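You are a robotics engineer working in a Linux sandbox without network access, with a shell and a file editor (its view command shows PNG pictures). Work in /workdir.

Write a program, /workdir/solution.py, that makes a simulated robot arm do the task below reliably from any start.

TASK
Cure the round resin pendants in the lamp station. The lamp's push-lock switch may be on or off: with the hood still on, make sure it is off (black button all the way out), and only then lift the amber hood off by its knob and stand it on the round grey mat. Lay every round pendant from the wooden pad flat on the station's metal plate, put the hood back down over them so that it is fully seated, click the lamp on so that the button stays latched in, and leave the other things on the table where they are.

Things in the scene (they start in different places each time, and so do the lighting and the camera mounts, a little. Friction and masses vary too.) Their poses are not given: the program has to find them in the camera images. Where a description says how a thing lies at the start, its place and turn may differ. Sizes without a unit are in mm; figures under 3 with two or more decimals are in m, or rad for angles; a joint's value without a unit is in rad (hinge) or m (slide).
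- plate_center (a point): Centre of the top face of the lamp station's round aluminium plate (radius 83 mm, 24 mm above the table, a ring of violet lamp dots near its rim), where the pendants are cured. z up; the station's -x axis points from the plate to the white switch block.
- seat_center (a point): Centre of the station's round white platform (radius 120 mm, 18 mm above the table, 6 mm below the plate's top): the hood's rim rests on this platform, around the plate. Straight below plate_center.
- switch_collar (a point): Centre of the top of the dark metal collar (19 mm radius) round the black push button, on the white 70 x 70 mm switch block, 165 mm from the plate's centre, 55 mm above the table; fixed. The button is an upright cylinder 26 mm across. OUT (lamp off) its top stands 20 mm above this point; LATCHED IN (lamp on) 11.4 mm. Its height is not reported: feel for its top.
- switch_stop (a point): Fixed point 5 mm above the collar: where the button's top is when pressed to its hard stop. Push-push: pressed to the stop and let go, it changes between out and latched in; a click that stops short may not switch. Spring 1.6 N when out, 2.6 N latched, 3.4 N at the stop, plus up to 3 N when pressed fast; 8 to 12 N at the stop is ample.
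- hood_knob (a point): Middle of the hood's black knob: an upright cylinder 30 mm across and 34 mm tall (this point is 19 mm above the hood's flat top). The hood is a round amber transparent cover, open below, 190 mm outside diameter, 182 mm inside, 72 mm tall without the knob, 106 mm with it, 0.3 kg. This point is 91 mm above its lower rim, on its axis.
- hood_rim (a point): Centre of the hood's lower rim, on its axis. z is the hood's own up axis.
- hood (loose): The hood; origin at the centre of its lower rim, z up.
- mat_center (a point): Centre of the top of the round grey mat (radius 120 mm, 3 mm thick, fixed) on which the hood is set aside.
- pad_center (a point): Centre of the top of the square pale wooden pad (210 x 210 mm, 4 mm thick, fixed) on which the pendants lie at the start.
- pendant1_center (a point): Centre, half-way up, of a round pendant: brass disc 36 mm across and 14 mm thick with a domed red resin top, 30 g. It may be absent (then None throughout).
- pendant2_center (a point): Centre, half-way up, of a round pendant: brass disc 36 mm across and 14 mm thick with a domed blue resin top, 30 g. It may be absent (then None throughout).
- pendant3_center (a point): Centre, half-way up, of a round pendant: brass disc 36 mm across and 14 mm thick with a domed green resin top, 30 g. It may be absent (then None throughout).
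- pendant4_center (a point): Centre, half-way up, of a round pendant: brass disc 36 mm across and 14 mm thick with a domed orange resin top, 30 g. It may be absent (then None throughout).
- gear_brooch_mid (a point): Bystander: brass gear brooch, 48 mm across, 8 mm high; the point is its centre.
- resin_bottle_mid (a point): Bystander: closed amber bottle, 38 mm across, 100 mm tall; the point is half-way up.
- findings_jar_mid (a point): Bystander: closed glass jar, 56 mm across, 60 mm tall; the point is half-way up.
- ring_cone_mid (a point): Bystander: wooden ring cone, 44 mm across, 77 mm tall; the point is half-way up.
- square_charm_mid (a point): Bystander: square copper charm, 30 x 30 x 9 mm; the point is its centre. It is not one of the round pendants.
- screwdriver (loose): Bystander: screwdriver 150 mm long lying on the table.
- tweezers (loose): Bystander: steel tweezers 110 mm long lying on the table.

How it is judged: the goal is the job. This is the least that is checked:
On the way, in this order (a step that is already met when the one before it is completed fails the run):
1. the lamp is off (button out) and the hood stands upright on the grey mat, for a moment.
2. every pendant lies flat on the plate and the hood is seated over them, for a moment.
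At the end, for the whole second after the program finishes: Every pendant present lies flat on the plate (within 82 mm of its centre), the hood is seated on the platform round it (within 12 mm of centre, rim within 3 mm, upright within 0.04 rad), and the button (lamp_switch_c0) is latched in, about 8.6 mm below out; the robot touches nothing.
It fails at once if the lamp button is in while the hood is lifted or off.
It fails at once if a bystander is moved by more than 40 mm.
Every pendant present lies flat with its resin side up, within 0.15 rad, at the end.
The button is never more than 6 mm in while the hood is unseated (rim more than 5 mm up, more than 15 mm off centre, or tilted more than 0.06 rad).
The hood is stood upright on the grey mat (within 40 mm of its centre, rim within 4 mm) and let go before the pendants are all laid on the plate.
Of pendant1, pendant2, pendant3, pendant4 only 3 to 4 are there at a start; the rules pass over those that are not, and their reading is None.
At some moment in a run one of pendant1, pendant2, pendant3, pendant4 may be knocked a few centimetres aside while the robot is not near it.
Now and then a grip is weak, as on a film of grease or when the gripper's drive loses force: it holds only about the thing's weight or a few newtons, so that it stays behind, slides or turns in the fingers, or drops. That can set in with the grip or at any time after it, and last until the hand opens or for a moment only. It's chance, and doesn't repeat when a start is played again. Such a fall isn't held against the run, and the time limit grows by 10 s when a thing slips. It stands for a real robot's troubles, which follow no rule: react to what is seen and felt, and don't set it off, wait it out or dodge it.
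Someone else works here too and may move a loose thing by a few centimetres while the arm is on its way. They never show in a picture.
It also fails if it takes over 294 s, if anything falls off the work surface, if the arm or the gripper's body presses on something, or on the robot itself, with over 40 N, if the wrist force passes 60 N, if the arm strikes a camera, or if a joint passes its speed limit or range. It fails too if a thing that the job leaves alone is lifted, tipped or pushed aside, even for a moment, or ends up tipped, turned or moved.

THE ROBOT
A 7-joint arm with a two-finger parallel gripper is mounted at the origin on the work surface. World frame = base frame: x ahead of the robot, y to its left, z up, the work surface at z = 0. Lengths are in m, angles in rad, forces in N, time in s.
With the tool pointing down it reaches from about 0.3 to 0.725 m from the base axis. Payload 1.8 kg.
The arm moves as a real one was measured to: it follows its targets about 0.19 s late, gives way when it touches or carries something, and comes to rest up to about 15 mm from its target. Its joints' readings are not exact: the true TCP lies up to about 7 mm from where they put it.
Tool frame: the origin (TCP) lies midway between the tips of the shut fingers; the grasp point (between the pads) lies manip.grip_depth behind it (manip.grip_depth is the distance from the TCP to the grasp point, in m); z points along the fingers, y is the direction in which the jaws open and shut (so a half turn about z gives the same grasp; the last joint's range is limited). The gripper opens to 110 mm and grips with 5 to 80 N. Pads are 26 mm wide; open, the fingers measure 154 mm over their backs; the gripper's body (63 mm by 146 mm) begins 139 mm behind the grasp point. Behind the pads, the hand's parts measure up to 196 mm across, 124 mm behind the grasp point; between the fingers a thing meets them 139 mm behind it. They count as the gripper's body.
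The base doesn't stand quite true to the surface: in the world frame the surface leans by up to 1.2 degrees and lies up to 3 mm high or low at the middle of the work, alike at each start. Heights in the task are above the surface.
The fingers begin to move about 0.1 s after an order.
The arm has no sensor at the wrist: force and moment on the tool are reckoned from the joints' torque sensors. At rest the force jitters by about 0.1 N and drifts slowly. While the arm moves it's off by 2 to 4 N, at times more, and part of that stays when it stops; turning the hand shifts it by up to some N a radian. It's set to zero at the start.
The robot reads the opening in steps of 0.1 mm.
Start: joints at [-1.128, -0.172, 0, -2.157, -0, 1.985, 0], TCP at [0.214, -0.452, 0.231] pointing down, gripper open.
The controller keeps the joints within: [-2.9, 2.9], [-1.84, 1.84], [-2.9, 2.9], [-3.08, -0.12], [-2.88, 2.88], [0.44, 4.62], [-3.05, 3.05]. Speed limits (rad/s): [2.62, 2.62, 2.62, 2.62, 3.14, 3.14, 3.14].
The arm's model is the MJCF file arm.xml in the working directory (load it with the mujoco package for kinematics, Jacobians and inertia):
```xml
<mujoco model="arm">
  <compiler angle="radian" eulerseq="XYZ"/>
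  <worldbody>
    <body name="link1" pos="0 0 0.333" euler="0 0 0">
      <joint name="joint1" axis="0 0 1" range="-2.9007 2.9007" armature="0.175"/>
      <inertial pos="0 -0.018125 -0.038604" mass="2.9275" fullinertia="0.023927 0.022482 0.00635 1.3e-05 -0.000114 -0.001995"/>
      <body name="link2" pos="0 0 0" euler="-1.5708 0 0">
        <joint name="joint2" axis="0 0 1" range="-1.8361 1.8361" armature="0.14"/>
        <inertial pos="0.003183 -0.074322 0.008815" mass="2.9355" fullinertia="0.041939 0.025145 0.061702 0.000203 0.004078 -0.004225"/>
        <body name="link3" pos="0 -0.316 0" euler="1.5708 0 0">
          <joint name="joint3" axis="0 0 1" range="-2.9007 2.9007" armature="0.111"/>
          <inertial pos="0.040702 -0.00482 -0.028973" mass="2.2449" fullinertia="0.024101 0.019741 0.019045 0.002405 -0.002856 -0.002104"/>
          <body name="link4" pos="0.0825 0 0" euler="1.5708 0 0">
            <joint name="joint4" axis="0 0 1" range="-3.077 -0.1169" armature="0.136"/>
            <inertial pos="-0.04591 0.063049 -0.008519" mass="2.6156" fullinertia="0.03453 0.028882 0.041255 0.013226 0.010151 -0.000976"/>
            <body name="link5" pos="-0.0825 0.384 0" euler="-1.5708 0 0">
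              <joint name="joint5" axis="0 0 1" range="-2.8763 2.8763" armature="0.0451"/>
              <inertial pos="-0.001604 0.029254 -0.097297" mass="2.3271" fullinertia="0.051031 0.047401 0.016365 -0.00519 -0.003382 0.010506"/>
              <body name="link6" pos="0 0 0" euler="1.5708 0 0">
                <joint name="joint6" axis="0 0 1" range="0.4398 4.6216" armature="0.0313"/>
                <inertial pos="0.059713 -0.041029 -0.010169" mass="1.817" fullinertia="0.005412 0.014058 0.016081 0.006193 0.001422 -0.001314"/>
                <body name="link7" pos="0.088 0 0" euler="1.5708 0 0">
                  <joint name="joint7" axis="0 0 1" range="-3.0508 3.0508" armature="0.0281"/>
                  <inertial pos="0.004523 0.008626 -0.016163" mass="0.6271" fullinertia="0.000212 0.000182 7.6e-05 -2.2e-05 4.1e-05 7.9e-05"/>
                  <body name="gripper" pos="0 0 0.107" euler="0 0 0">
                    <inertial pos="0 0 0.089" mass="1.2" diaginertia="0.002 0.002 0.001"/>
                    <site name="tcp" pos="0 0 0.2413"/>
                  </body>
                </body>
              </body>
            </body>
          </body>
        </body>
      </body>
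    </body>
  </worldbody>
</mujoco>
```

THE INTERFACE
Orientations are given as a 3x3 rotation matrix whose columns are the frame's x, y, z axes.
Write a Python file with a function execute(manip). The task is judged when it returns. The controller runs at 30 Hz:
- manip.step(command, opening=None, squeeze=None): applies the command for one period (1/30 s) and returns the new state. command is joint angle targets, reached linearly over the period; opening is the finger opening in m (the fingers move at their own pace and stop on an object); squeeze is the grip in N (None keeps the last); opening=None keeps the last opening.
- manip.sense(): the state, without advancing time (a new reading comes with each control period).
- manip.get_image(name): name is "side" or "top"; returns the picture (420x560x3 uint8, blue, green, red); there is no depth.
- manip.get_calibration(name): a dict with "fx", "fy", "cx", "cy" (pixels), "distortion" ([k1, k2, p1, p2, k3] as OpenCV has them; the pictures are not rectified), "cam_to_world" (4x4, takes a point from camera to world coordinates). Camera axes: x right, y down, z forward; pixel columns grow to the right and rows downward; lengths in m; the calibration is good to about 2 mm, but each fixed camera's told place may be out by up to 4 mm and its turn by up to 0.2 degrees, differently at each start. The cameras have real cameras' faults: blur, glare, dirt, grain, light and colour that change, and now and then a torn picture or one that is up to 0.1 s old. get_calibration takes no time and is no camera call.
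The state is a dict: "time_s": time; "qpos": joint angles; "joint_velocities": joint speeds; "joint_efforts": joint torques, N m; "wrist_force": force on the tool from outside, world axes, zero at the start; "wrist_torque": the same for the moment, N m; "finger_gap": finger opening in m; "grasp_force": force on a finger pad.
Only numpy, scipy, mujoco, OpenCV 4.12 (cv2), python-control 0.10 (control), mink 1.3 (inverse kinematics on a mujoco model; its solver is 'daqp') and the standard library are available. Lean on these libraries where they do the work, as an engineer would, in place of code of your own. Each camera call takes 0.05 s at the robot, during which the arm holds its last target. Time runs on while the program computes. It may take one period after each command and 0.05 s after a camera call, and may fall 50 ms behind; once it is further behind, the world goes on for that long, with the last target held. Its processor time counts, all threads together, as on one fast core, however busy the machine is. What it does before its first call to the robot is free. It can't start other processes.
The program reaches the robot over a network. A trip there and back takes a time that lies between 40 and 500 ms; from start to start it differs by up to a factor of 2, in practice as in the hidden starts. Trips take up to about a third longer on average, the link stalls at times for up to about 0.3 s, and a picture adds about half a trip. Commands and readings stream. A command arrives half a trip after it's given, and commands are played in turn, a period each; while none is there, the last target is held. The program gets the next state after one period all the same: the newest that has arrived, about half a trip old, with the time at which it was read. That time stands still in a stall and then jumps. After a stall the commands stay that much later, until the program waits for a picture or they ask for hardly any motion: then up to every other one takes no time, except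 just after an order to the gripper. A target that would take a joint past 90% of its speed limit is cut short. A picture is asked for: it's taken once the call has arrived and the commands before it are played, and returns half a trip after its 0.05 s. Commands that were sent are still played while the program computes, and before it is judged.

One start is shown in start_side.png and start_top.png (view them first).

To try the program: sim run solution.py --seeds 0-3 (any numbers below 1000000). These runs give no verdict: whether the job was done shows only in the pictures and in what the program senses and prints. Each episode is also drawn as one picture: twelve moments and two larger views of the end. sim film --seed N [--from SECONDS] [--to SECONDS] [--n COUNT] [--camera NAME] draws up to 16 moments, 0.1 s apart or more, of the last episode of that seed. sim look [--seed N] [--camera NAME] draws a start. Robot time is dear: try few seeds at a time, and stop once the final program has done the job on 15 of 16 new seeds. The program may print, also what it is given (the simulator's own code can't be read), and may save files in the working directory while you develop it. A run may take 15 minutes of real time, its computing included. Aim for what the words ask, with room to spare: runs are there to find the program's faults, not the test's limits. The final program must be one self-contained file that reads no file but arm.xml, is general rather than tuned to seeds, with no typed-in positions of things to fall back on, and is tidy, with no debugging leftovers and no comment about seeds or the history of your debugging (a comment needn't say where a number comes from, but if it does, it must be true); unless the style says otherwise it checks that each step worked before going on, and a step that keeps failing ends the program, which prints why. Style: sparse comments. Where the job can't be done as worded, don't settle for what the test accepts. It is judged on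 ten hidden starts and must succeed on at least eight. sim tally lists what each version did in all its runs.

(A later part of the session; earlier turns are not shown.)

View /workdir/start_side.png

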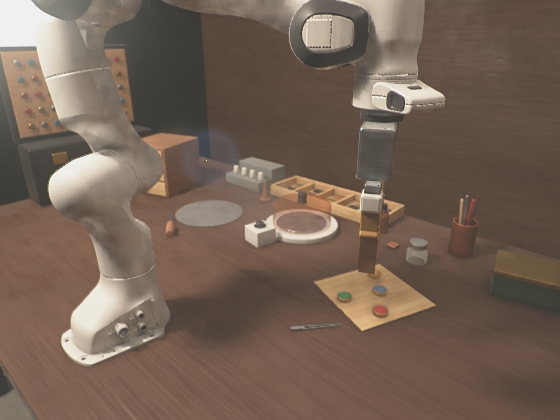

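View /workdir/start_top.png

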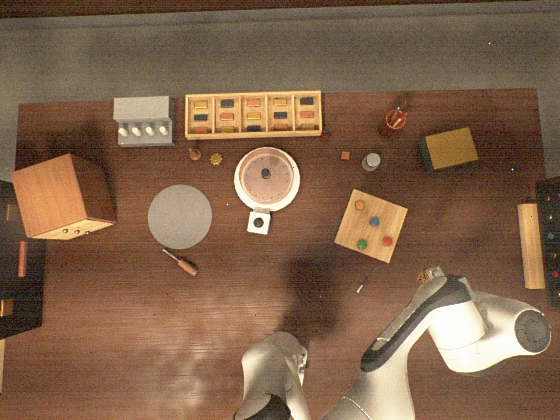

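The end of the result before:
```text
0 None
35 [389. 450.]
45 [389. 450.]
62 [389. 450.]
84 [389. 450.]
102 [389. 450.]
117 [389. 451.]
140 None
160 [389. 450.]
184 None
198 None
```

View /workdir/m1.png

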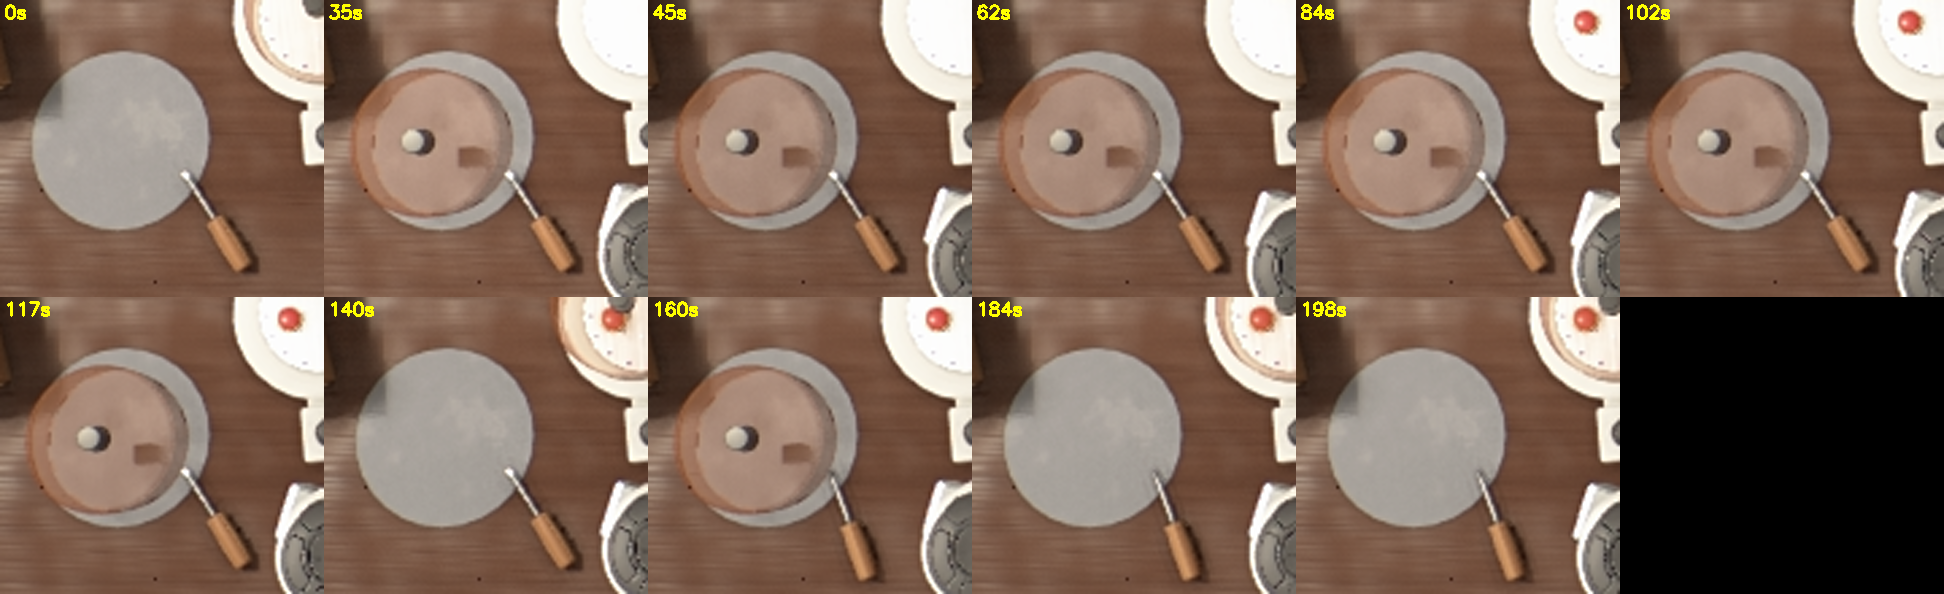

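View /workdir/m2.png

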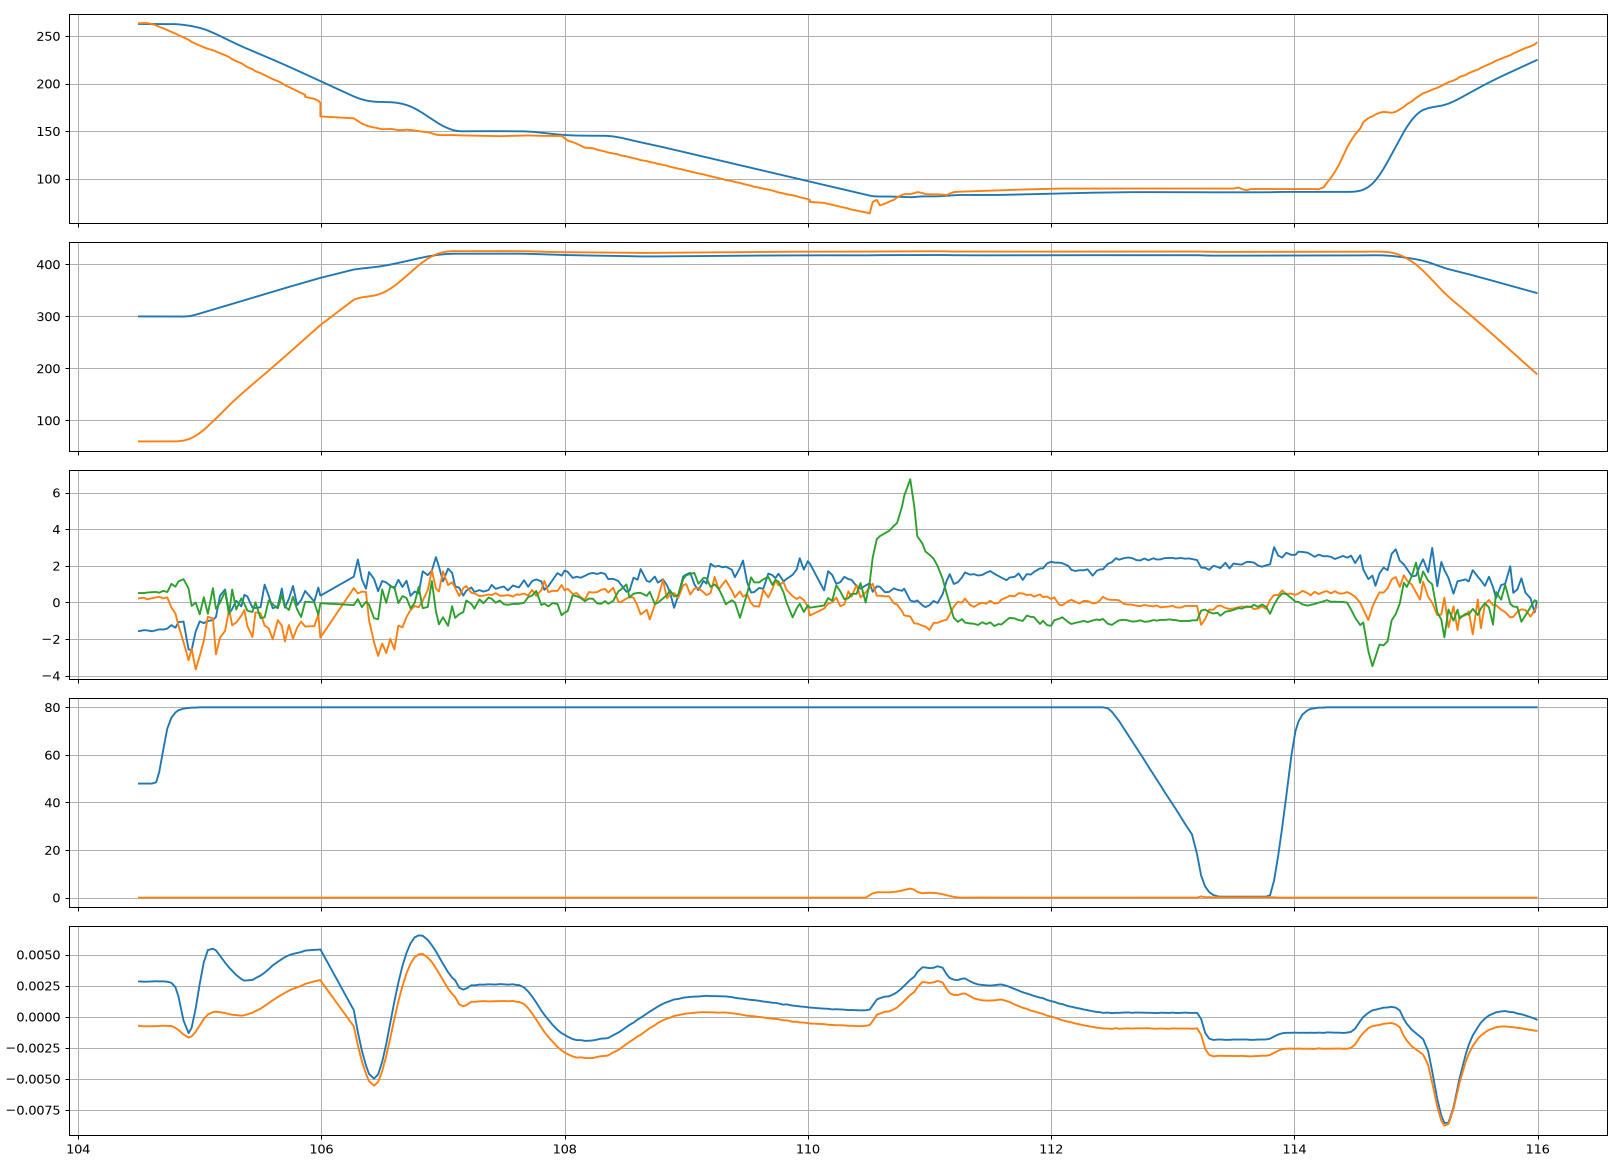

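```bash
cd /workdir && md5sum solution.py && wc -l solution.py && cat solution.py | sed -n 1,420p
```

```bash
cd /workdir && sed -n 420,900p solution.py
```

```bash
cd /workdir && ls dev data | head -100; cat dev/tsc.py; sim tally | tail -30
```

```text
c3a9929842df533ecf315926cc6dee39  solution.py
991 solution.py
"""Cure the resin pendants: lamp off, hood to the mat, pendants to the plate, hood back, lamp on."""
from collections import deque
from dataclasses import dataclass

import cv2
import mink
import mujoco
import numpy as np
from scipy import ndimage, optimize

cv2.setNumThreads(1)

# Dimensions in m; heights are above the table.
MAT_R, MAT_Z = 0.120, 0.003
PAD_SIDE, PAD_Z = 0.210, 0.004
SEAT_R, SEAT_Z = 0.120, 0.018
PLATE_R, PLATE_Z = 0.083, 0.024
SWITCH_DIST, BLOCK_SIDE = 0.165, 0.070
COLLAR_R, COLLAR_Z = 0.019, 0.055
BUTTON_D, BUTTON_OUT, BUTTON_IN = 0.026, 0.020, 0.0114  # heights above the collar
HOOD_R, HOOD_H = 0.095, 0.072
HOOD_WEIGHT = 2.9  # N
KNOB_D, KNOB_H = 0.030, 0.034
PENDANT_D, PENDANT_H = 0.036, 0.014
FINGER_WIDTH = 0.026
SLOT_R, ON_PLATE_R = 0.042, 0.060  # pendants are laid at the first radius and accepted within the second
MIN_PENDANTS, MAX_PENDANTS = 3, 4


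class Failure(Exception):
    pass


def unit(angle):
    return np.array([np.cos(angle), np.sin(angle)])


def bearing(v):
    return np.arctan2(v[1], v[0])


def dist(a, b):
    return np.linalg.norm(np.subtract(a, b), axis=-1)


def nearest_on_segment(p, a, b):
    u = np.clip((p - a) @ (b - a) / max((b - a) @ (b - a), 1e-9), 0, 1)
    return a + np.multiply.outer(u, b - a)


# ---------------------------------------------------------------- vision

CELL = 0.002
GRID = np.stack(np.meshgrid(np.arange(0.16, 0.82, CELL), np.arange(-0.66, 0.66, CELL), indexing="ij"), -1)


def blur(plan, sigma):
    return cv2.GaussianBlur(plan, (0, 0), sigma / CELL)


def sample(plan, xy):
    cells = np.moveaxis((np.asarray(xy) - GRID[0, 0]) / CELL, -1, 0)
    return ndimage.map_coordinates(plan, cells.reshape(2, -1), order=1, mode="nearest").reshape(cells.shape[1:])


def peaks(score, count, spacing, where=True):
    """The highest local maxima of a map over GRID, as (xy, value), finer than a cell."""
    left = np.where((score == cv2.dilate(score, np.ones((3, 3)))) & where, score, -np.inf)[1:-1, 1:-1]
    cells = np.argwhere(left > 0) + 1
    found = []
    for i, j in cells[np.argsort(-score[tuple(cells.T)])]:
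        if any(dist(GRID[i, j], xy) < spacing for xy, _ in found):
            continue
        lines = score[i - 1:i + 2, j], score[i, j - 1:j + 2]
        shift = [0.5 * (a - c) / min(a - 2 * b + c, -1e-9) for a, b, c in lines]
        found.append((GRID[i, j] + CELL * np.array(shift), float(score[i, j])))
        if len(found) == count:
            break
    return found


def kernel_grid(reach):
    n = int(reach / CELL) + 4
    return np.mgrid[-n:n + 1, -n:n + 1].astype(np.float32) * CELL


def ring_mean(plan, inner, outer):
    r = np.hypot(*kernel_grid(outer))
    weight = np.clip(np.minimum(outer - r, r - inner if inner else np.inf) / CELL + 0.5, 0, 1)
    return cv2.filter2D(plan, -1, weight / weight.sum())


class Plan:
    """A picture redrawn over GRID as if all in it lay at height z, with its edge directions."""

    def __init__(self, picture, calibration, z):
        c = calibration
        camera = np.array([[c["fx"], 0, c["cx"]], [0, c["fy"], c["cy"]], [0, 0, 1]])
        cell_to_world = np.array([[0, CELL, GRID[0, 0, 0]], [CELL, 0, GRID[0, 0, 1]], [0, 0, z], [0, 0, 1]])
        cell_to_ray = np.linalg.inv(c["cam_to_world"])[:3] @ cell_to_world
        maps = cv2.initUndistortRectifyMap(camera, np.asarray(c["distortion"]), np.linalg.inv(cell_to_ray),
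                                           np.eye(3), GRID.shape[1::-1], cv2.CV_32FC1)
        self.colour = cv2.remap(picture, *maps, cv2.INTER_CUBIC, borderMode=cv2.BORDER_REPLICATE)
        self.grey = self.colour.mean(2)
        smooth = blur(self.colour, 0.002)
        gx, gy = cv2.Sobel(smooth, -1, 0, 1, scale=1 / 8), cv2.Sobel(smooth, -1, 1, 0, scale=1 / 8)
        power = (gx * gx + gy * gy).sum(2)
        floor = 3 * np.median(power) + 3
        self.cos2 = (gx * gx - gy * gy).sum(2) / (power + floor)
        self.sin2 = (2 * gx * gy).sum(2) / (power + floor)

    def outline(self, distance, normal):
        """How well the edges follow an outline placed at each cell: 1 at best, 0 by chance."""
        weight = np.exp(-0.5 * (distance / 0.0015) ** 2)
        weight /= weight.sum()
        return (cv2.filter2D(self.cos2, -1, weight * np.cos(2 * normal))
                + cv2.filter2D(self.sin2, -1, weight * np.sin(2 * normal)))

    def circles(self, radius):
        x, y = kernel_grid(radius)
        return self.outline(np.hypot(x, y) - radius, np.arctan2(y, x))

    def pendant_shapes(self):
        return (self.circles(PENDANT_D / 2) + self.circles(0.4 * PENDANT_D)) / 2

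    def squares(self, side, turn):
        x, y = kernel_grid(side * 0.71)
        u, v = np.abs(x * np.cos(turn) + y * np.sin(turn)), np.abs(y * np.cos(turn) - x * np.sin(turn))
        return self.outline(np.maximum(u, v) - side / 2, turn + np.where(u > v, 0, np.pi / 2))

    def dark_spots(self, radius):
        inside, around = ring_mean(self.grey, 0, radius), ring_mean(self.grey, radius + 0.004, radius + 0.012)
        return (around - inside) / (around + 10)

    def fit_disc(self, centre, radius):
        """Refine the centre of a bright disc on its steepest edge points."""
        rays = unit(np.linspace(0, 2 * np.pi, 120, endpoint=False)).T
        radii = radius + np.linspace(-0.008, 0.008, 65)
        profile = sample(blur(self.grey, 0.002), centre + rays[:, None] * radii[:, None])
        slope = ndimage.gaussian_filter1d(profile, 4, axis=1, order=1)
        points = centre + rays * radii[slope.argmin(1), None]
        fit = optimize.least_squares(lambda p: dist(points, p[:2]) - p[2], [*centre, radius],
                                     loss="cauchy", f_scale=0.001)
        return fit.x[:2]


@dataclass
class Layout:
    seat: np.ndarray
    switch: np.ndarray
    mat: np.ndarray
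    pad: np.ndarray
    pad_turn: float

    def off_pad(self, xy):
        axes = np.array([unit(self.pad_turn), unit(self.pad_turn + np.pi / 2)])
        return np.abs((xy - self.pad) @ axes.T).max(-1) - PAD_SIDE / 2

    def on_block(self, xy):
        turn = bearing(self.seat - self.switch)
        axes = np.array([unit(turn), unit(turn + np.pi / 2)])
        return np.abs((xy - self.switch) @ axes.T).max(-1) < BLOCK_SIDE / 2

    def ground(self, xy):
        r = dist(xy, self.seat)
        return np.select([r < PLATE_R, r < SEAT_R, self.off_pad(xy) < 0, dist(xy, self.mat) < MAT_R],
                         [PLATE_Z, SEAT_Z, PAD_Z, MAT_Z], 0.0)


def find_layout(plan_at):
    table, platform, collar = plan_at(PAD_Z), plan_at(SEAT_Z), plan_at(COLLAR_Z + 0.004)
    discs = peaks(platform.circles(SEAT_R), 2, 1.8 * SEAT_R)
    if len(discs) < 2 or discs[1][1] < 0.3:
        return None

    # The station is the disc with the dark switch beside it.
    dark = collar.dark_spots(COLLAR_R - 0.002)
    switch_score = dark * np.maximum(collar.circles(COLLAR_R), 0)
    options = [(value, i, xy) for i, (disc, _) in enumerate(discs)
               for xy, value in peaks(switch_score, 1, 0, np.abs(dist(GRID, disc) - SWITCH_DIST) < 0.012)]
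    value, station, switch = max(options, key=lambda o: o[0], default=(0, 0, None))
    if value < 0.08:
        return None
    switch = next((xy for xy, _ in peaks(dark, 1, 0, dist(GRID, switch) < 0.01)), switch)
    seat = platform.fit_disc(discs[station][0], SEAT_R)
    mat = table.fit_disc(discs[1 - station][0], MAT_R)

    free = (dist(GRID, seat) > 0.2) & (dist(GRID, mat) > 0.2)
    options = [(value, turn, xy) for turn in np.radians(np.arange(0, 90, 3))
               for xy, value in peaks(table.squares(PAD_SIDE, turn), 1, 0, free)]
    value, turn, pad = max(options, key=lambda o: o[0], default=(0, 0, None))
    return Layout(seat, switch, mat, pad, turn) if value > 0.3 else None


def find_clutter(table, layout):
    """Cells taken by things other than the station, the mat and the pad."""
    colour = blur(table.colour, 0.002)
    ground = cv2.medianBlur(np.clip(colour, 0, 255).astype(np.uint8), 45).astype(np.float32)
    odd = dist(colour, ground) / (dist(ground, 0) + 30) > 0.17
    odd &= (layout.off_pad(GRID) > 0.008) & (np.abs(dist(GRID, layout.mat) - MAT_R) > 0.006)
    odd &= (dist(GRID, layout.seat) > SEAT_R + 0.015) & (dist(GRID, layout.switch) > BLOCK_SIDE)
    return ndimage.binary_opening(odd, np.ones((3, 3)))


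def tint(colour):
    log = np.log(np.maximum(colour, 0) + 20)
    return log - log.mean(-1, keepdims=True)


def colour_name(shade):
    blue, green, red = shade
    hue = np.degrees(np.arctan2(0.866 * (green - blue), 1.5 * red))
    centres = {"red": 0, "orange": 45, "green": 120, "blue": -150}
    return min(centres, key=lambda name: abs((hue - centres[name] + 180) % 360 - 180))


@dataclass(eq=False)
class Disc:
    xy: np.ndarray
    score: float
    colour: str


def coloured_discs(plan, where, brass_handicap=0.0):
    """Pendant-sized round things whose colour stands out from the ground all round; of overlapping ones, the best."""
    roundness = plan.pendant_shapes()
    tints = tint(ring_mean(plan.colour, 0, 0.005))
    blobs = ring_mean(tint(plan.colour), 0, 0.015)
    around = unit(np.linspace(0, 2 * np.pi, 16, endpoint=False)).T
    found = []
    for xy, value in peaks(roundness, 80, 0.01, where & (roundness > 0.2)):
        top, ground = (np.stack([sample(tints[..., k], xy + r * around) for k in range(3)], -1)
                       for r in (0.008, 0.029))
        top = np.median(top, 0)
        score = value * np.tanh(np.percentile(dist(top, ground), 15) / 0.08)
        if score > 0.15:
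            shifts = np.moveaxis(kernel_grid(0), 0, -1).reshape(-1, 2) * 0.75
            toward = (top - np.median(ground, 0)).astype(np.float32)
            middle = xy + shifts[np.argmax(sample(blobs @ toward, xy + shifts))]
            found.append(Disc((xy + middle) / 2, score, colour_name(top)))
    best = []
    for disc in sorted(found, key=lambda d: brass_handicap * (d.colour == "orange") - d.score):
        if all(dist(disc.xy, other.xy) > 0.75 * PENDANT_D for other in best):
            best.append(disc)
    return best


def find_hood(plan_at, expected, base):
    """The hood's axis near where it is expected: a round knob in the middle of an amber disc. None if not seen."""
    body = blur(plan_at(base + 0.7 * HOOD_H).colour, 0.003)
    amber = tint(body) @ np.float32([-1, 0, 1])
    gx, gy = cv2.Sobel(amber, -1, 0, 1, scale=1 / 8), cv2.Sobel(amber, -1, 1, 0, scale=1 / 8)
    size = np.hypot(gx, gy) + 0.01
    x, y = kernel_grid(HOOD_R + 0.004)
    ring = np.exp(-0.5 * ((np.hypot(x, y) - HOOD_R) / 0.003) ** 2)
    ring /= -ring.sum() * HOOD_R
    outline = cv2.filter2D(gx / size, -1, ring * x) + cv2.filter2D(gy / size, -1, ring * y)
    knob = sum(plan_at(base + HOOD_H + z).circles(KNOB_D / 2) for z in (0, KNOB_H)) / 2
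    score = np.maximum(knob, 0) * np.maximum(cv2.dilate(outline, np.ones((5, 5))) + 0.05, 0)
    found = peaks(score, 1, 0, dist(GRID, expected) < 0.1)
    return found[0][0] if found and found[0][1] > 0.08 else None


# Disc scores. A faint disc may stand in for a missing pendant; only a clear one adds to their number.
FAINT, CLEAR = 0.22, 0.28


class Scene:
    """Where things are, in the top camera's coordinates."""

    def __init__(self, calibrations, layout, top):
        self.calibrations, self.layout = calibrations, layout
        self.clutter = find_clutter(self.plan("top", top, PAD_Z), layout)
        discs = coloured_discs(self.plan("top", top, PAD_Z + PENDANT_H), True)
        self.decoys = [d for d in discs if not self.on_pad(d) and dist(d.xy, layout.seat) > SEAT_R]
        self.hood = layout.seat
        self.pendants, self.count, self.has_orange = [], MIN_PENDANTS, False

    def plan(self, camera, picture, z):
        return Plan(picture, self.calibrations[camera], z)

    def eye(self, camera):
        return np.asarray(self.calibrations[camera]["cam_to_world"])[:3, 3]

    def along_sight(self, camera, xy, z, new_z):
        """Where the line of sight through xy at height z passes new_z."""
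        eye = self.eye(camera)
        return eye[:2] + (xy - eye[:2]) * (eye[2] - new_z) / (eye[2] - z)

    def on_pad(self, disc):
        """Near the pad's edge a disc has to be a clear one, as the corners look a little round."""
        return self.layout.off_pad(disc.xy) < (0 if disc.score > 0.35 else -0.02)

    def is_decoy(self, disc):
        """True for round things that lay off the pad at the start."""
        return any(dist(disc.xy, d.xy) < 0.015 and (disc.score < d.score + 0.2 or d.score > 0.3) for d in self.decoys)

    def under_hood(self, xy):
        return dist(xy, self.hood) < HOOD_R + 0.01

    def update_hood(self, top):
        layout = self.layout
        for expected in (self.hood, layout.seat, layout.mat, (layout.seat + layout.mat) / 2):
            base = SEAT_Z if dist(expected, layout.seat) < SEAT_R else MAT_Z
            found = find_hood(lambda z: self.plan("top", top, z), expected, base)
            if found is not None:
                self.hood = found
                return True
        return False

    def side_discs(self, side):
        """Discs on the pad and the plate in the side view, lined up with the top view by the pad and the switch."""
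        layout = self.layout
        pad = self.plan("side", side, PAD_Z).squares(PAD_SIDE, layout.pad_turn)
        switch = self.plan("side", side, COLLAR_Z + 0.003).dark_spots(COLLAR_R)
        posts = (layout.switch, COLLAR_Z, COLLAR_Z + BUTTON_OUT), (self.hood, HOOD_H, SEAT_Z + HOOD_H + KNOB_H)
        found = []
        for z, marks, mark in ((PAD_Z, pad, layout.pad), (PLATE_Z, switch, layout.switch)):
            for seen, _ in peaks(marks, 1, 0, dist(GRID, mark) < 0.05):
                cells = GRID - seen + mark
                where = layout.ground(cells) == z
                for xy, low, high in posts:
                    ends = (self.along_sight("side", xy, h, z + PENDANT_H) for h in (low, high))
                    where &= dist(cells, nearest_on_segment(cells, *ends)) > 0.02
                for disc in coloured_discs(self.plan("side", side, z + PENDANT_H), where, brass_handicap=0.25):
                    # The brass wall draws a disc towards the camera, most of all one of its own colour.
                    ray = unit(bearing(disc.xy - self.eye("side")[:2]))
                    disc.xy = disc.xy - seen + mark + ray * (0.022 if disc.colour == "orange" else 0.007)
                    found.append(disc)
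        return sorted((d for d in found if d.score > CLEAR and layout.ground(d.xy) in (PAD_Z, PLATE_Z)),
                      key=lambda d: (d.colour == "orange", -d.score))

    def in_line(self, xy, disc, depth):
        """True where xy lies within depth of a side-view disc along the line of sight, and close across it."""
        ray = unit(bearing(disc.xy - self.eye("side")[:2]))
        return (np.abs((xy - disc.xy) @ ray) < depth) & (np.abs((xy - disc.xy) @ [-ray[1], ray[0]]) < 0.016)

    def discs(self, top, side):
        """Discs from above, helped out by the side view where glare washes them out."""
        layout, z = self.layout, PAD_Z + PENDANT_H
        near = dist(GRID, nearest_on_segment(GRID, layout.pad, layout.seat)) < 0.22
        near &= ~self.under_hood(GRID) & ~layout.on_block(GRID)
        discs = [d for d in coloured_discs(self.plan("top", top, z), near) if d.score > FAINT and not self.is_decoy(d)]
        for disc in discs:
            disc.xy = self.along_sight("top", disc.xy, z, layout.ground(disc.xy) + PENDANT_H)
        for other in self.side_discs(side):
            same = [d for d in discs if self.in_line(d.xy, other, 0.04)]
            if same:
                disc = min(same, key=lambda d: dist(d.xy, other.xy))
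                disc.score = max(disc.score, min(other.score, 0.5))
                if other.colour != "orange":
                    disc.colour = other.colour
            elif other.score > 0.4 and not self.under_hood(other.xy):
                shapes = self.plan("top", top, layout.ground(other.xy) + PENDANT_H).pendant_shapes()
                faint = [xy for xy, value in peaks(shapes, 1, 0, self.in_line(GRID, other, 0.02)) if value > 0.2]
                last = [p.xy for p in self.pendants if self.in_line(p.xy, other, 0.02)]
                score = CLEAR if layout.ground(other.xy) == PAD_Z else FAINT
                discs.append(Disc([*faint, *last, other.xy][0], score, other.colour))
        return discs

    def update_pendants(self, top, side):
        """Those under the hood are kept as they were. Off the pad and the station, only missing ones are sought."""
        last = [p.xy for p in self.pendants] or [self.layout.pad]
        covered = [p for p in self.pendants if self.under_hood(p.xy)]
        discs = sorted(self.discs(top, side), key=lambda d: 1.5 * min(dist(d.xy, last).min(), 0.15) - d.score)
        placed = [d for d in discs if self.on_pad(d) or dist(d.xy, self.layout.seat) < SEAT_R]
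        clear, faint = [d for d in placed if d.score >= CLEAR], [d for d in placed if d.score < CLEAR]
        others = [d for d in discs if d not in placed and d.score >= CLEAR]
        if covered:
            self.pendants = covered + clear + [d for d in others if d.score > 0.45 and dist(d.xy, last).min() < 0.1]
            return
        self.count = max(self.count, min(len(clear), MAX_PENDANTS))
        self.pendants = (clear + others + faint)[:self.count]
        untouched = all(dist(p.xy, self.layout.seat) > SEAT_R for p in self.pendants)
        self.has_orange |= any(p.colour == "orange" and (untouched or self.on_pad(p)) for p in self.pendants)

    def astray(self):
        """The pendants that do not lie well inside the plate, each on its own."""
        return [p for p in self.pendants if dist(p.xy, self.layout.seat) > ON_PLATE_R
                or any(dist(p.xy, other.xy) < PENDANT_D - 0.005 for other in self.pendants if other is not p)]

    def turned_over(self):
        """A brass underside looks orange, so it shows as one orange pendant too many."""
        return sum(p.colour == "orange" for p in self.pendants) > self.has_orange

    def tall_things(self):
        return self.layout.on_block(GRID) | (dist(GRID, self.hood) < HOOD_R)

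    def other_pendants(self, pendant, also=()):
        taken = np.zeros(GRID.shape[:2], bool)
        for xy in [*(p.xy for p in self.pendants if p is not pendant), *also]:
            taken |= dist(GRID, xy) < PENDANT_D / 2
        return taken


# ---------------------------------------------------------------- motion

DT = 1 / 30
# Model of the servo: springs and dampers at the joints and at the flange, and dry friction in the joints.
JOINT_SPRING = np.diag([40.0, 30, 50, 25, 35, 25, 10])
FLANGE_SPRING = np.diag([270.0] * 3 + [12] * 3)
JOINT_DAMPER = np.diag([8.5, 8, 9, 6.5, 5, 2.5, 1])
FLANGE_DAMPER = np.diag([22.0] * 3 + [2] * 3)
FRICTION = np.array([0.45, 0.7, 0.4, 0.6, 0.7, 0.65, 0.28])
FINGER_GIVE = 0.004  # the gap reads up to this much less than the width of what is gripped
UPRIGHT_REACH, WRIST_TO_TCP = 0.73, 0.348
MAX_FORCE = 25.0


class Slip(Exception):
    """The grip gave way, with the tool at this pose."""

    def __init__(self, pose):
        super().__init__()
        self.pose = pose


class Arm:
    """Moves the downward-pointing tool to poses (x, y, z, yaw), making up for the servo's lag and friction."""
```

```text

    def __init__(self, manip):
        self.manip = manip
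        self.model = mujoco.MjModel.from_xml_path("arm.xml")
        self.measured = mujoco.MjData(self.model)
        self.ik = mink.Configuration(self.model)
        self.tool_task = mink.FrameTask("tcp", "site", position_cost=1.0, orientation_cost=0.3)
        self.elbow_task = mink.PostureTask(self.model, cost=[0, 0, 0.1, 0, 0, 0, 0])
        self.elbow_task.set_target(np.zeros(7))
        self.limits = [mink.ConfigurationLimit(self.model, min_distance_from_limits=0.08)]
        self.forces = deque(maxlen=30)
        self.time = 0.0
        self.read(manip.sense())
        self.ik.update(self.state["qpos"])
        self.target = self.pose.copy()
        self.solve(self.target)
        self.planned = deque([self.ik.q] * 40, maxlen=40)
        self.lag = 6
        self.sliding = np.zeros(7)
        self.trim = np.zeros(7)
        self.load = 0.0
        self.opening, self.squeeze, self.held_gap = None, None, 0.0

    def read(self, state):
        self.fresh = state["time_s"] > self.time
        self.state, self.time = state, state["time_s"]
        self.gap, self.pad_force = state["finger_gap"], state["grasp_force"]
        self.forces.append(np.array(state["wrist_force"]))
        self.measured.qpos[:] = state["qpos"]
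        mujoco.mj_kinematics(self.model, self.measured)
        self.pose = np.array([*self.measured.site_xpos[0], bearing(self.measured.site_xmat[0, ::3])])
        base = state["qpos"][0] - state["qpos"][6]
        self.pose[3] = base + (self.pose[3] - base + np.pi) % (2 * np.pi) - np.pi

    def solve(self, pose):
        # Beyond the upright reach the tool leans outward, so that the elbow never straightens.
        beyond = 0.015 * np.logaddexp(0, (np.hypot(*pose[:2]) - UPRIGHT_REACH) / 0.015)
        lean = mink.SO3.exp(np.array([*unit(bearing(pose) - np.pi / 2), 0]) * beyond / WRIST_TO_TCP)
        rotation = lean @ mink.SO3.from_rpy_radians(np.pi, 0, pose[3])
        self.tool_task.set_target(mink.SE3.from_rotation_and_translation(rotation, pose[:3].copy()))
        for _ in range(2):
            step = mink.solve_ik(self.ik, [self.tool_task, self.elbow_task], 1.0, "daqp", 1e-8, limits=self.limits)
            self.ik.integrate_inplace(step, 1.0)

    def tick(self, pose=None, correct="xyz"):
        """One period. correct says where tracking errors are worked off: "xyz", "xy" or None."""
        if pose is not None:
            self.target = np.array(pose, float)
        self.solve(self.target)
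        self.planned.append(self.ik.q)
        path = np.array(self.planned)
        speed = (path[-1] - path[-2]) / DT
        acceleration = (path[-1] - path[-2] - path[-3] + path[-4]) / (2 * DT * DT)

        data, flange, tool, inertial = self.ik.data, np.zeros((6, 7)), np.zeros((6, 7)), np.zeros(7)
        mujoco.mj_forward(self.model, data)
        mujoco.mj_jacBody(self.model, data, flange[:3], flange[3:], self.model.body("gripper").id)
        mujoco.mj_jacSite(self.model, data, tool[:3], tool[3:], self.model.site("tcp").id)
        mujoco.mj_mulM(self.model, data, inertial, acceleration)
        spring = JOINT_SPRING + flange.T @ FLANGE_SPRING @ flange
        damper = JOINT_DAMPER + flange.T @ FLANGE_DAMPER @ flange

        # Errors only count at low speed, where it matters little just how late the reading is.
        pace = max(np.abs(np.diff(path[-self.lag - 4:], axis=0)).max() / DT,
                   np.abs(self.state["joint_velocities"]).max())
        error = np.zeros(7)
        if correct and self.fresh and pace < 0.15:
            error = path[-1 - self.lag] - self.state["qpos"]
            if correct == "xy":
                upward = np.linalg.solve(np.vstack([tool, np.eye(7)[2]]), np.eye(7)[2])
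                error -= upward * (tool[2] @ error)
            error /= max(1, np.abs(error).max() / 0.02)

        # Each joint is helped over its friction: the way it should move or, at rest, towards its target.
        behind = np.sign(error) * np.clip((np.abs(error) - 0.001) / 0.004, 0, 1)
        change = np.where(np.abs(speed) > 0.002, np.clip(speed / 0.02, -1, 1) * 8 * DT, behind * 0.7 / self.lag)
        self.sliding = np.clip(self.sliding + change, -1, 1)
        self.trim = np.clip(self.trim + spring @ error * 0.45 / (self.lag + 6), -1.5, 1.5)

        torque = damper @ speed + inertial + FRICTION * self.sliding + self.trim + tool[2] * self.load
        command = path[-1] + np.linalg.solve(spring, torque)
        self.read(self.manip.step(command, self.opening, self.squeeze))

    def hold(self, seconds, correct="xyz"):
        for _ in range(round(seconds / DT)):
            self.tick(correct=correct)

    def force(self, last=3):
        return np.mean(list(self.forces)[-last:], 0)

    def move(self, *poses, speed=0.35, carrying=False):
        """Pass through the poses with rounded corners. Raises Slip when what is carried is lost."""
        corners = np.array([self.target, *poses], float)
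        legs = np.diff(corners, axis=0)
        turns = np.maximum(np.abs(legs[:, 3]), np.abs(legs[:, 3] - np.diff(bearing(corners.T))))
        times = np.r_[0, np.cumsum(np.maximum(np.maximum(dist(legs[:, :3], 0) / speed, turns / 1.4), DT))]
        clock = np.arange(-0.3, times[-1] + 0.3, DT)
        path = np.stack([np.interp(clock, times, column) for column in corners.T], 1)
        for width in (11, 7):
            path = ndimage.uniform_filter1d(path, width, axis=0, mode="nearest")
        before = self.force()
        for pose in [*path[1:-1], corners[-1]]:
            step = pose - self.target
            self.tick(pose)
            if dist(self.force(), before) > MAX_FORCE:
                self.tick(self.pose, correct=None)
                raise Failure("the arm ran into something")
            if carrying and self.lost():
                slip = Slip(self.pose)
                for share in np.linspace(1, 0, 8):
                    self.tick(self.target + step * share)
                raise slip

    def at_height(self, z):
        return [*self.target[:2], z, self.target[3]]

    def settle(self, tolerance=0.0015):
        self.hold(self.lag * DT)
        self.wait(lambda: dist(self.pose[:3], self.target[:3]) < tolerance, 2.0, "xyz")

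    def wait(self, done, timeout, correct=None):
        """Hold until done() has been true for three fresh readings running, or until the timeout."""
        count = 0
        for _ in range(round(timeout / DT) + self.lag):
            self.tick(correct=correct)
            count = count + self.fresh if done() else 0
            if count == 3:
                return

    def descend(self, lowest, speed, met):
        """Go straight down until met(). Returns the height there, or None if nothing was met."""
        pose, overrun, rate = self.target.copy(), 0, 0.0
        while overrun < self.lag + 15:
            rate = min(rate + speed / 6, speed)
            pose[2] = max(pose[2] - rate * DT, lowest)
            overrun += pose[2] == lowest
            self.tick(pose, correct="xy")
            if met():
                return self.pose[2]
        return None

    def feel(self, lowest, speed=0.03):
        """Lower the empty fingers until a tip touches something."""
        before = self.force(10)[2]
        return self.descend(lowest, speed, lambda: self.pad_force > 0.3 or self.force()[2] - before > 5)

    def press(self, lowest, force, speed=0.025):
        """Go down until the tool is stopped and pushes with this force."""
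        before, heights = self.force(10)[2], deque(maxlen=4)

        def met():
            heights.append(self.pose[2])
            push = self.force()[2] - before
            return push > force + 4 or (push > force and np.ptp(heights) < 0.0006)

        return self.descend(lowest, speed, met)

    def open(self, width):
        self.opening = width
        self.wait(lambda: abs(self.gap - width) < 0.002, 1.5)

    def close_on(self, width, squeeze):
        """Close gently and give way sideways to what is held. True if it is as wide as expected."""
        self.squeeze = squeeze
        for opening in np.arange(self.gap, width - 0.008, -0.08 * DT):
            self.opening = opening
            self.tick(correct=None)
        self.opening = 0.0
        gaps = deque(maxlen=3)

        def stopped():
            gaps.append(self.gap)
            return np.ptp(gaps) < 0.0003 and (self.pad_force > 0.8 * squeeze or self.gap < 0.002)

        self.wait(stopped, 1.2)
        self.target[:2] = self.pose[:2]
        self.held_gap = self.gap
        return -FINGER_GIVE - 0.002 < self.gap - width < 0.002

    def lost(self):
        return self.gap < self.held_gap - 0.008

    def set_down(self, lowest, force):
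        """Lower what is held until it stands, and ease off. Returns the tool's height there."""
        if self.lost():
            raise Slip(self.pose)
        z = self.press(lowest, force)
        self.load = 0.0
        if z is None or self.lost():
            raise Slip(self.pose)
        self.move(self.at_height(self.pose[2]))
        return z

    def picture(self, camera, count=3):
        """The median of several pictures; how long they take tells how late the readings come."""
        pictures, times = [], []
        for _ in range(count):
            pictures.append(self.manip.get_image(camera))
            times.append(self.manip.sense()["time_s"])
        trip = (np.diff(times).min() - 0.05) / 1.5
        self.lag = int(np.clip(round(trip / DT) + 2, 4, 18))
        return np.median(pictures, 0).astype(np.float32)


# ---------------------------------------------------------------- planning

def room(taken):
    """Distance from each cell to the nearest taken one, negative inside."""
    outside, inside = (cv2.distanceTransform(m.astype(np.uint8), cv2.DIST_L2, 5) for m in (~taken, taken))
    return (outside - inside) * CELL


def wrist_yaw(xy, yaw):
    """Of the two yaws that give the same grasp, the one that keeps the last joint near its middle."""
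    return bearing(xy) + (yaw - bearing(xy) + np.pi / 2) % np.pi - np.pi / 2


def quarter_turn(xy, yaw):
    return wrist_yaw(xy, yaw + np.pi / 2)


def finger_room(space, xy, yaws, opening):
    """For each yaw, how much room the fingertips have round a pendant at xy."""
    across, along = np.meshgrid(np.linspace(-0.5, 0.5, 5) * FINGER_WIDTH,
                                np.outer([-1, 1], np.linspace(PENDANT_D / 2 + 0.003, opening / 2 + 0.008, 4)))
    points = (unit(yaws).T[:, None] * across.reshape(-1, 1) + unit(yaws + np.pi / 2).T[:, None] * along.reshape(-1, 1))
    return sample(space, xy + points).min(1)


def detour(start, goal, space, wanted):
    """The point to pass on the way, so as to keep the wanted room without going far round."""
    aside = unit(bearing(goal - start) + np.pi / 2)
    vias = [start + (goal - start) * u + aside * d for d in np.linspace(-0.12, 0.12, 25) for u in (0.25, 0.5, 0.75)]

    def cost(via):
        route = np.vstack([np.linspace(start, via, 30), np.linspace(via, goal, 30)])
        steps = dist(route[1:], route[:-1])
        return steps @ (1 + 300 * np.maximum(wanted - sample(space, route[1:]), 0))

    return min((via for via in vias if 0.32 < dist(via, 0) < 0.7), key=cost, default=(start + goal) / 2)


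# ---------------------------------------------------------------- the job

TRAVEL_Z, VIEW_Z = 0.155, 0.26
HOOD_CARRY_Z = 0.115
PENDANT_CARRY_Z = 0.055
HOOD_OPENING, RELEASE_OPENING = 0.08, 0.048
TRIES = 5


class Job:
    """Places are kept as the top camera sees them; pose() turns them into the arm's own coordinates."""

    def __init__(self, manip):
        self.arm = Arm(manip)
        self.calibrations = {camera: manip.get_calibration(camera) for camera in ("top", "side")}
        self.offset = np.zeros(3)
        self.scene = self.layout = None
        self.switch_yaw = self.hood_yaw = self.seat_aim = self.seated_z = None
        self.had_fall = False

    def say(self, text):
        print(f"{self.arm.time:6.1f} s  {text}")

    def pose(self, xy, z, yaw):
        return np.array([*(np.array([*xy, z]) + self.offset), yaw])

    def tool_xy(self):
        return self.arm.pose[:2] - self.offset[:2]

    def rise(self):
        return self.arm.at_height(max(self.arm.target[2], TRAVEL_Z + self.offset[2]))

    def go_above(self, xy, z, yaw, opening):
        self.arm.opening = opening
        self.arm.move(self.rise(), self.pose(xy, max(z, TRAVEL_Z), yaw), self.pose(xy, z, yaw))
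        self.arm.settle(0.002)

    # ------------------------------------------------------------ looking

    def survey(self):
        for _ in range(TRIES):
            top = self.arm.picture("top", 5)
            self.layout = find_layout(lambda z: Plan(top, self.calibrations["top"], z))
            if self.layout is not None:
                self.scene = Scene(self.calibrations, self.layout, top)
                self.read(top)
                return self.say(f"pendants seen: {', '.join(p.colour for p in self.scene.pendants)}")
        raise Failure("the station, the mat and the pad are not all to be seen")

    def read(self, top, hood=True):
        if hood and not self.scene.update_hood(top):
            self.say("the hood is not to be seen; going by where it was left and by touch")
        self.scene.update_pendants(top, self.arm.picture("side"))

    def look(self, wide=False):
        """Draw the arm back and find things again. wide swings it further from the pad, which may hide the hood."""
        away = -np.sign(self.layout.pad[1]) * (0.7 if wide else 0.2)
        self.arm.move(self.rise(), self.pose(0.3 * unit(away), VIEW_Z, away - 0.5))
        self.arm.hold(0.2)
        self.read(self.arm.picture("top"), hood=not wide)

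    # ------------------------------------------------------------ the switch

    def locate_switch(self):
        """Pinch the button both ways and touch its collar; this also ties the camera's coordinates to the arm's."""
        arm, switch = self.arm, self.layout.switch
        self.switch_yaw = yaw = bearing(self.layout.seat - switch)
        for _ in range(TRIES):
            self.go_above(switch, COLLAR_Z + 0.02, yaw, 0.06)
            block = arm.feel(COLLAR_Z - 0.025)
            if block is None:
                continue
            pinched = []
            for turn in (yaw, quarter_turn(switch, yaw)):
                arm.move([*arm.target[:2], block + 0.007, turn])
                arm.settle()
                pinched.append(arm.close_on(BUTTON_D, 15))
                centre = arm.pose[:2].copy()
                arm.open(0.06 if turn == yaw else BUTTON_D + 0.005)
            self.offset[:2] = centre - switch
            if not all(pinched):
                continue
            arm.settle()
            collar = arm.feel(block - 0.005, 0.015)
            if collar is not None and collar < block + 0.005:
                self.offset[2], self.switch_yaw = collar - COLLAR_Z, turn
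                return self.say(f"switch felt {np.round(self.offset * 1000, 1)} mm from where it was seen")
        raise Failure("the fingers do not find the switch")

    def button_height(self):
        """Feel for the button's top, without going deep enough to click it."""
        arm, collar = self.arm, COLLAR_Z + self.offset[2]
        arm.move(arm.at_height(collar + BUTTON_OUT + 0.007), speed=0.08)
        arm.open(0.0)
        arm.settle(0.002)
        top = arm.feel(collar + BUTTON_IN - 0.003, 0.015)
        return np.inf if top is None else top - collar

    def set_lamp(self, on):
        arm, collar = self.arm, COLLAR_Z + self.offset[2]
        for _ in range(TRIES):
            height = self.button_height()
            self.say(f"button top {height * 1000:.1f} mm above the collar")
            if abs(height - (BUTTON_IN if on else BUTTON_OUT)) < 0.003:
                arm.move(arm.at_height(collar + BUTTON_OUT + 0.015))
                return self.say(f"lamp is {'on' if on else 'off'}")
            if abs(height - (BUTTON_OUT if on else BUTTON_IN)) < 0.003:
                arm.press(collar - 0.02, 9.0)
                arm.hold(0.2, correct=None)
        raise Failure(f"the lamp will not switch {'on' if on else 'off'}")

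    # ------------------------------------------------------------ the hood

    def feel_hood(self, yaw):
        """Come down astride the knob until the fingers rest on the hood's top; returns that height."""
        self.go_above(self.scene.hood, SEAT_Z + HOOD_H + KNOB_H + 0.02, yaw, HOOD_OPENING)
        return self.arm.feel(HOOD_H - 0.025)

    def take_hood(self, centred):
        """Grip the knob; centred first pinches it crosswise, which puts it in the middle of the pads."""
        arm, yaw = self.arm, self.hood_yaw
        top = self.feel_hood(quarter_turn(self.scene.hood, yaw) if centred else yaw)
        if top is None:
            return False
        if self.seated_z is None:
            nominal = SEAT_Z + HOOD_H + self.offset[2]
            self.seated_z = top if abs(top - nominal) < 0.006 else nominal
        arm.move(arm.at_height(top + 0.004))
        if centred:
            arm.settle(0.002)
            if not arm.close_on(KNOB_D, 15):
                return False
            arm.open(HOOD_OPENING)
            arm.move([*arm.target[:3], yaw])
        arm.settle(0.002)
        return arm.close_on(KNOB_D, 35)

    def carry_hood(self, goal, base):
        """Stand the held hood at goal and let go. Returns the height at which its top is felt there."""
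        arm, yaw = self.arm, self.hood_yaw
        start = self.tool_xy()
        via = detour(start, goal, dist(GRID, self.layout.switch), HOOD_R + 0.035)
        arm.load = HOOD_WEIGHT
        arm.move(arm.at_height(arm.target[2] + 0.015), speed=0.08, carrying=True)
        if arm.pad_force < 0.5 * arm.squeeze:
            arm.set_down(HOOD_H - 0.025, HOOD_WEIGHT + 2)
            raise Slip(arm.pose)
        arm.move(*(self.pose(xy, HOOD_CARRY_Z + HOOD_H, yaw) for xy in (start, via, goal)),
                 self.pose(goal, base + HOOD_H + KNOB_H + 0.008, yaw), speed=0.2, carrying=True)
        arm.settle(0.0012)
        arm.set_down(HOOD_H - 0.025, HOOD_WEIGHT + 2)
        arm.open(HOOD_OPENING)
        self.scene.hood = goal
        arm.move(arm.at_height(arm.pose[2] + 0.005))
        return arm.feel(HOOD_H - 0.025)

    def move_hood(self, goal, base, centred):
        """One try at moving the hood, followed by a look. Returns the felt height of its top, or None."""
        top = None
        try:
            if self.take_hood(centred):
                top = self.carry_hood(goal, base)
            else:
                self.say("missed the knob")
        except Slip as slip:
            self.say("the grip on the hood gave way")
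            self.scene.hood, self.had_fall = slip.pose[:2] - self.offset[:2], True
        self.arm.load = 0.0
        self.arm.open(HOOD_OPENING)
        self.look()
        return top

    def hood_to_mat(self):
        mat = self.layout.mat
        spots = GRID[dist(GRID, mat) < 0.018]
        free = np.minimum(sample(room(self.scene.clutter), spots), MAT_R + 0.005)
        goal = spots[np.argmax(free - 0.3 * dist(spots, mat))]
        for _ in range(TRIES):
            top = self.move_hood(goal, MAT_Z, centred=False)
            aside = dist(self.scene.hood, mat)
            if top is not None and abs(top - self.offset[2] - MAT_Z - HOOD_H) < 0.018 and aside < 0.03:
                return self.say(f"hood stands on the mat, {aside * 1000:.0f} mm from its centre")
        raise Failure("the hood could not be stood on the mat")

    def seat_hood(self):
        """One try. True if the knob is over the plate's centre and the hood's top as low as at the start."""
        seat = self.layout.seat
        top = self.move_hood(self.seat_aim, SEAT_Z, centred=True)
        aside = dist(self.scene.hood, seat)
        if top is not None and 0.008 < aside < 0.025:
            # A hood caught on the plate leans, so its knob overstates the miss.
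            self.seat_aim = self.seat_aim + 0.6 * (seat - self.scene.hood)
        if aside > 0.012:
            return False
        if top is None:
            top = self.feel_hood(self.hood_yaw)
        high = np.inf if top is None else top - self.seated_z
        self.say(f"hood is {aside * 1000:.1f} mm off centre and {high * 1000:.1f} mm above its seat")
        return abs(high) < 0.0018

    # ------------------------------------------------------------ the pendants

    def plan_pick(self, pendant):
        """Returns (room for the fingers, yaw, opening)."""
        scene, ground, xy = self.scene, self.layout.ground, pendant.xy
        taken = scene.clutter | scene.other_pendants(pendant) | (ground(GRID) > ground(xy) + 0.005)
        space = np.minimum(room(taken), room(scene.tall_things()) - 0.012)
        yaws = bearing(xy) + np.linspace(-np.pi / 2, np.pi / 2, 36, endpoint=False)
        hand_ends = xy + 0.1 * unit(np.array([yaws + np.pi / 2, yaws - np.pi / 2])).transpose(1, 2, 0)
        hand = np.minimum(sample(room(scene.clutter), hand_ends).min(0), 0.04)
        for opening in (0.062, 0.054, 0.046):
            fingers = finger_room(space, xy, yaws, opening)
            best = np.argmax(np.minimum(fingers, 0.025) + 0.1 * hand - 0.002 * np.abs(yaws - bearing(xy)))
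            if fingers[best] > 0.006:
                break
        return fingers[best], yaws[best], opening

    def plan_place(self, pendant, blocked):
        """Returns (xy, yaw) of a free place: one of four slots if it can be, the far ones first."""
        seat, toward = self.layout.seat, bearing(self.layout.pad - self.layout.seat)
        space = room(self.scene.other_pendants(pendant, also=blocked))
        slots = seat + SLOT_R * unit(toward + np.radians([135, -135, 45, -45])).T
        spare = [seat + r * unit(a) for r in (0, 0.025, 0.048) for a in np.linspace(0, 2 * np.pi, 24, endpoint=False)]
        yaws = bearing(seat) + np.linspace(-np.pi / 2, np.pi / 2, 24, endpoint=False)
        options = []
        for i, xy in enumerate([*slots, *spare]):
            fingers = finger_room(space, xy, yaws, RELEASE_OPENING)
            best = np.argmax(np.minimum(fingers, 0.016) - 0.002 * np.abs(yaws - self.arm.target[3]))
            free = min(fingers[best], sample(space, xy) - PENDANT_D / 2, 0.008)
            options.append((free - 0.0005 * min(i, 4), xy, yaws[best]))
        return max(options, key=lambda o: o[0])[1:]

    def pick_pendant(self, pendant):
        arm, xy = self.arm, pendant.xy
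        _, yaw, opening = self.plan_pick(pendant)
        ground = float(self.layout.ground(xy))
        self.go_above(xy, ground + PENDANT_H + 0.032, yaw, opening)
        floor = arm.feel(ground - 0.025)
        if floor is None:
```

```text
data:
ends
f1.txt
f2.txt
f3.txt
g1.txt
g2.txt
g3.txt
g4.txt
lay.pkl
p0.pkl
p1.pkl
r_353286.pkl
r_356730.pkl
r_361312.pkl
r_367144.pkl
r_369909.pkl
r_370999.pkl
r_387827.pkl
run5.txt
run6.txt
run7.txt
side
top
tsc.txt

dev:
a0.py
a1.py
a2.py
all.py
arm.py
build.sh
fake.py
fit.py
head.py
inj1.py
inj2.py
inject.py
inject2.py
p1tail.py
plot.py
probe0.py
probe1.py
rec.py
recorded.py
show.py
ta.py
task.py
th.py
th2.py
ts.py
ts2.py
tsc.py
tsd.py
tv.py
tv2.py
tv3.py
v1.py
vis.py
exec(open('solution.py').read())
import pickle,glob,time
np.set_printoptions(precision=0,suppress=True,linewidth=200)
show=lambda S:' '.join('%s%.2f%s'%(p.colour[0],p.score,p.xy*1e3) for p in S.pendants)+' n=%d %s'%(S.count,'TURNED' if S.turned_over() else '')
for f in sorted(glob.glob('data/r_*.pkl')):
    cal,log,ims=pickle.load(open(f,'rb'));G=[]
    for t,n,im in ims:
        if n=='side': G.append([im.astype('f4'),[]])
        else: G[-1][1].append(im)
    G=[g for g in G if g[1]]
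    top=lambda k:np.median(G[k][1][:3],0).astype('f4')
    L=find_layout(lambda z:Plan(top(0),cal['top'],z));S=Scene(cal,L,top(0));print(f)
    for k in range(len(G)):
        t=time.time();ok=S.update_hood(top(k));S.update_pendants(top(k),G[k][0]);t=time.time()-t
        B=Scene.__new__(Scene);B.__dict__.update(S.__dict__);B.pendants=[]
        blind=B.discs(top(k)*0+200,G[k][0])
        print('  ',k,ok,'%.1fs'%t,show(S),'| side only:',[(d.colour[0],int(min(dist(d.xy,p.xy) for p in S.pendants)*1e3)) for d in blind])
version 1, dev/probe0.py: 1 runs, on seeds 0; peak wrist force 1 N, highest fall 0 mm, largest shift of a thing to be left alone 0 mm
version 2, dev/probe1.py: 1 runs, on seeds 9; peak wrist force 28 N, highest fall 0 mm, largest shift of a thing to be left alone 0 mm
version 3, dev/recorded.py: 1 runs, on seeds 0; peak wrist force 10 N, highest fall 0 mm, largest shift of a thing to be left alone 0 mm
version 4, dev/recorded.py: 1 runs, on seeds 0; peak wrist force 11 N, highest fall 0 mm, largest shift of a thing to be left alone 0 mm
version 5, dev/recorded.py: 3 runs, on seeds 9,11,18; peak wrist force 17 N, highest fall 0 mm, largest shift of a thing to be left alone 0 mm
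version 6, dev/inj1.py: 2 runs, on seeds 5,24; peak wrist force 13 N, highest fall 67 mm, largest shift of a thing to be left alone 0 mm
version 7, dev/inj2.py: 1 runs, on seeds 24; peak wrist force 12 N, highest fall 0 mm, largest shift of a thing to be left alone 36 mm
version 8, solution.py: 4 runs, on seeds 1000-1003; peak wrist force 14 N, highest fall 1 mm, largest shift of a thing to be left alone 0 mm
version 9, solution.py: 1 runs, on seeds 1001; peak wrist force 13 N, highest fall 0 mm, largest shift of a thing to be left alone 0 mm
version 10, dev/recorded.py: 1 runs, on seeds 1001; peak wrist force 12 N, highest fall 0 mm, largest shift of a thing to be left alone 0 mm
version 11, solution.py as it stands: 16 runs, on seeds 2000-2015; peak wrist force 16 N, highest fall 0 mm, largest shift of a thing to be left alone 0 mm
```

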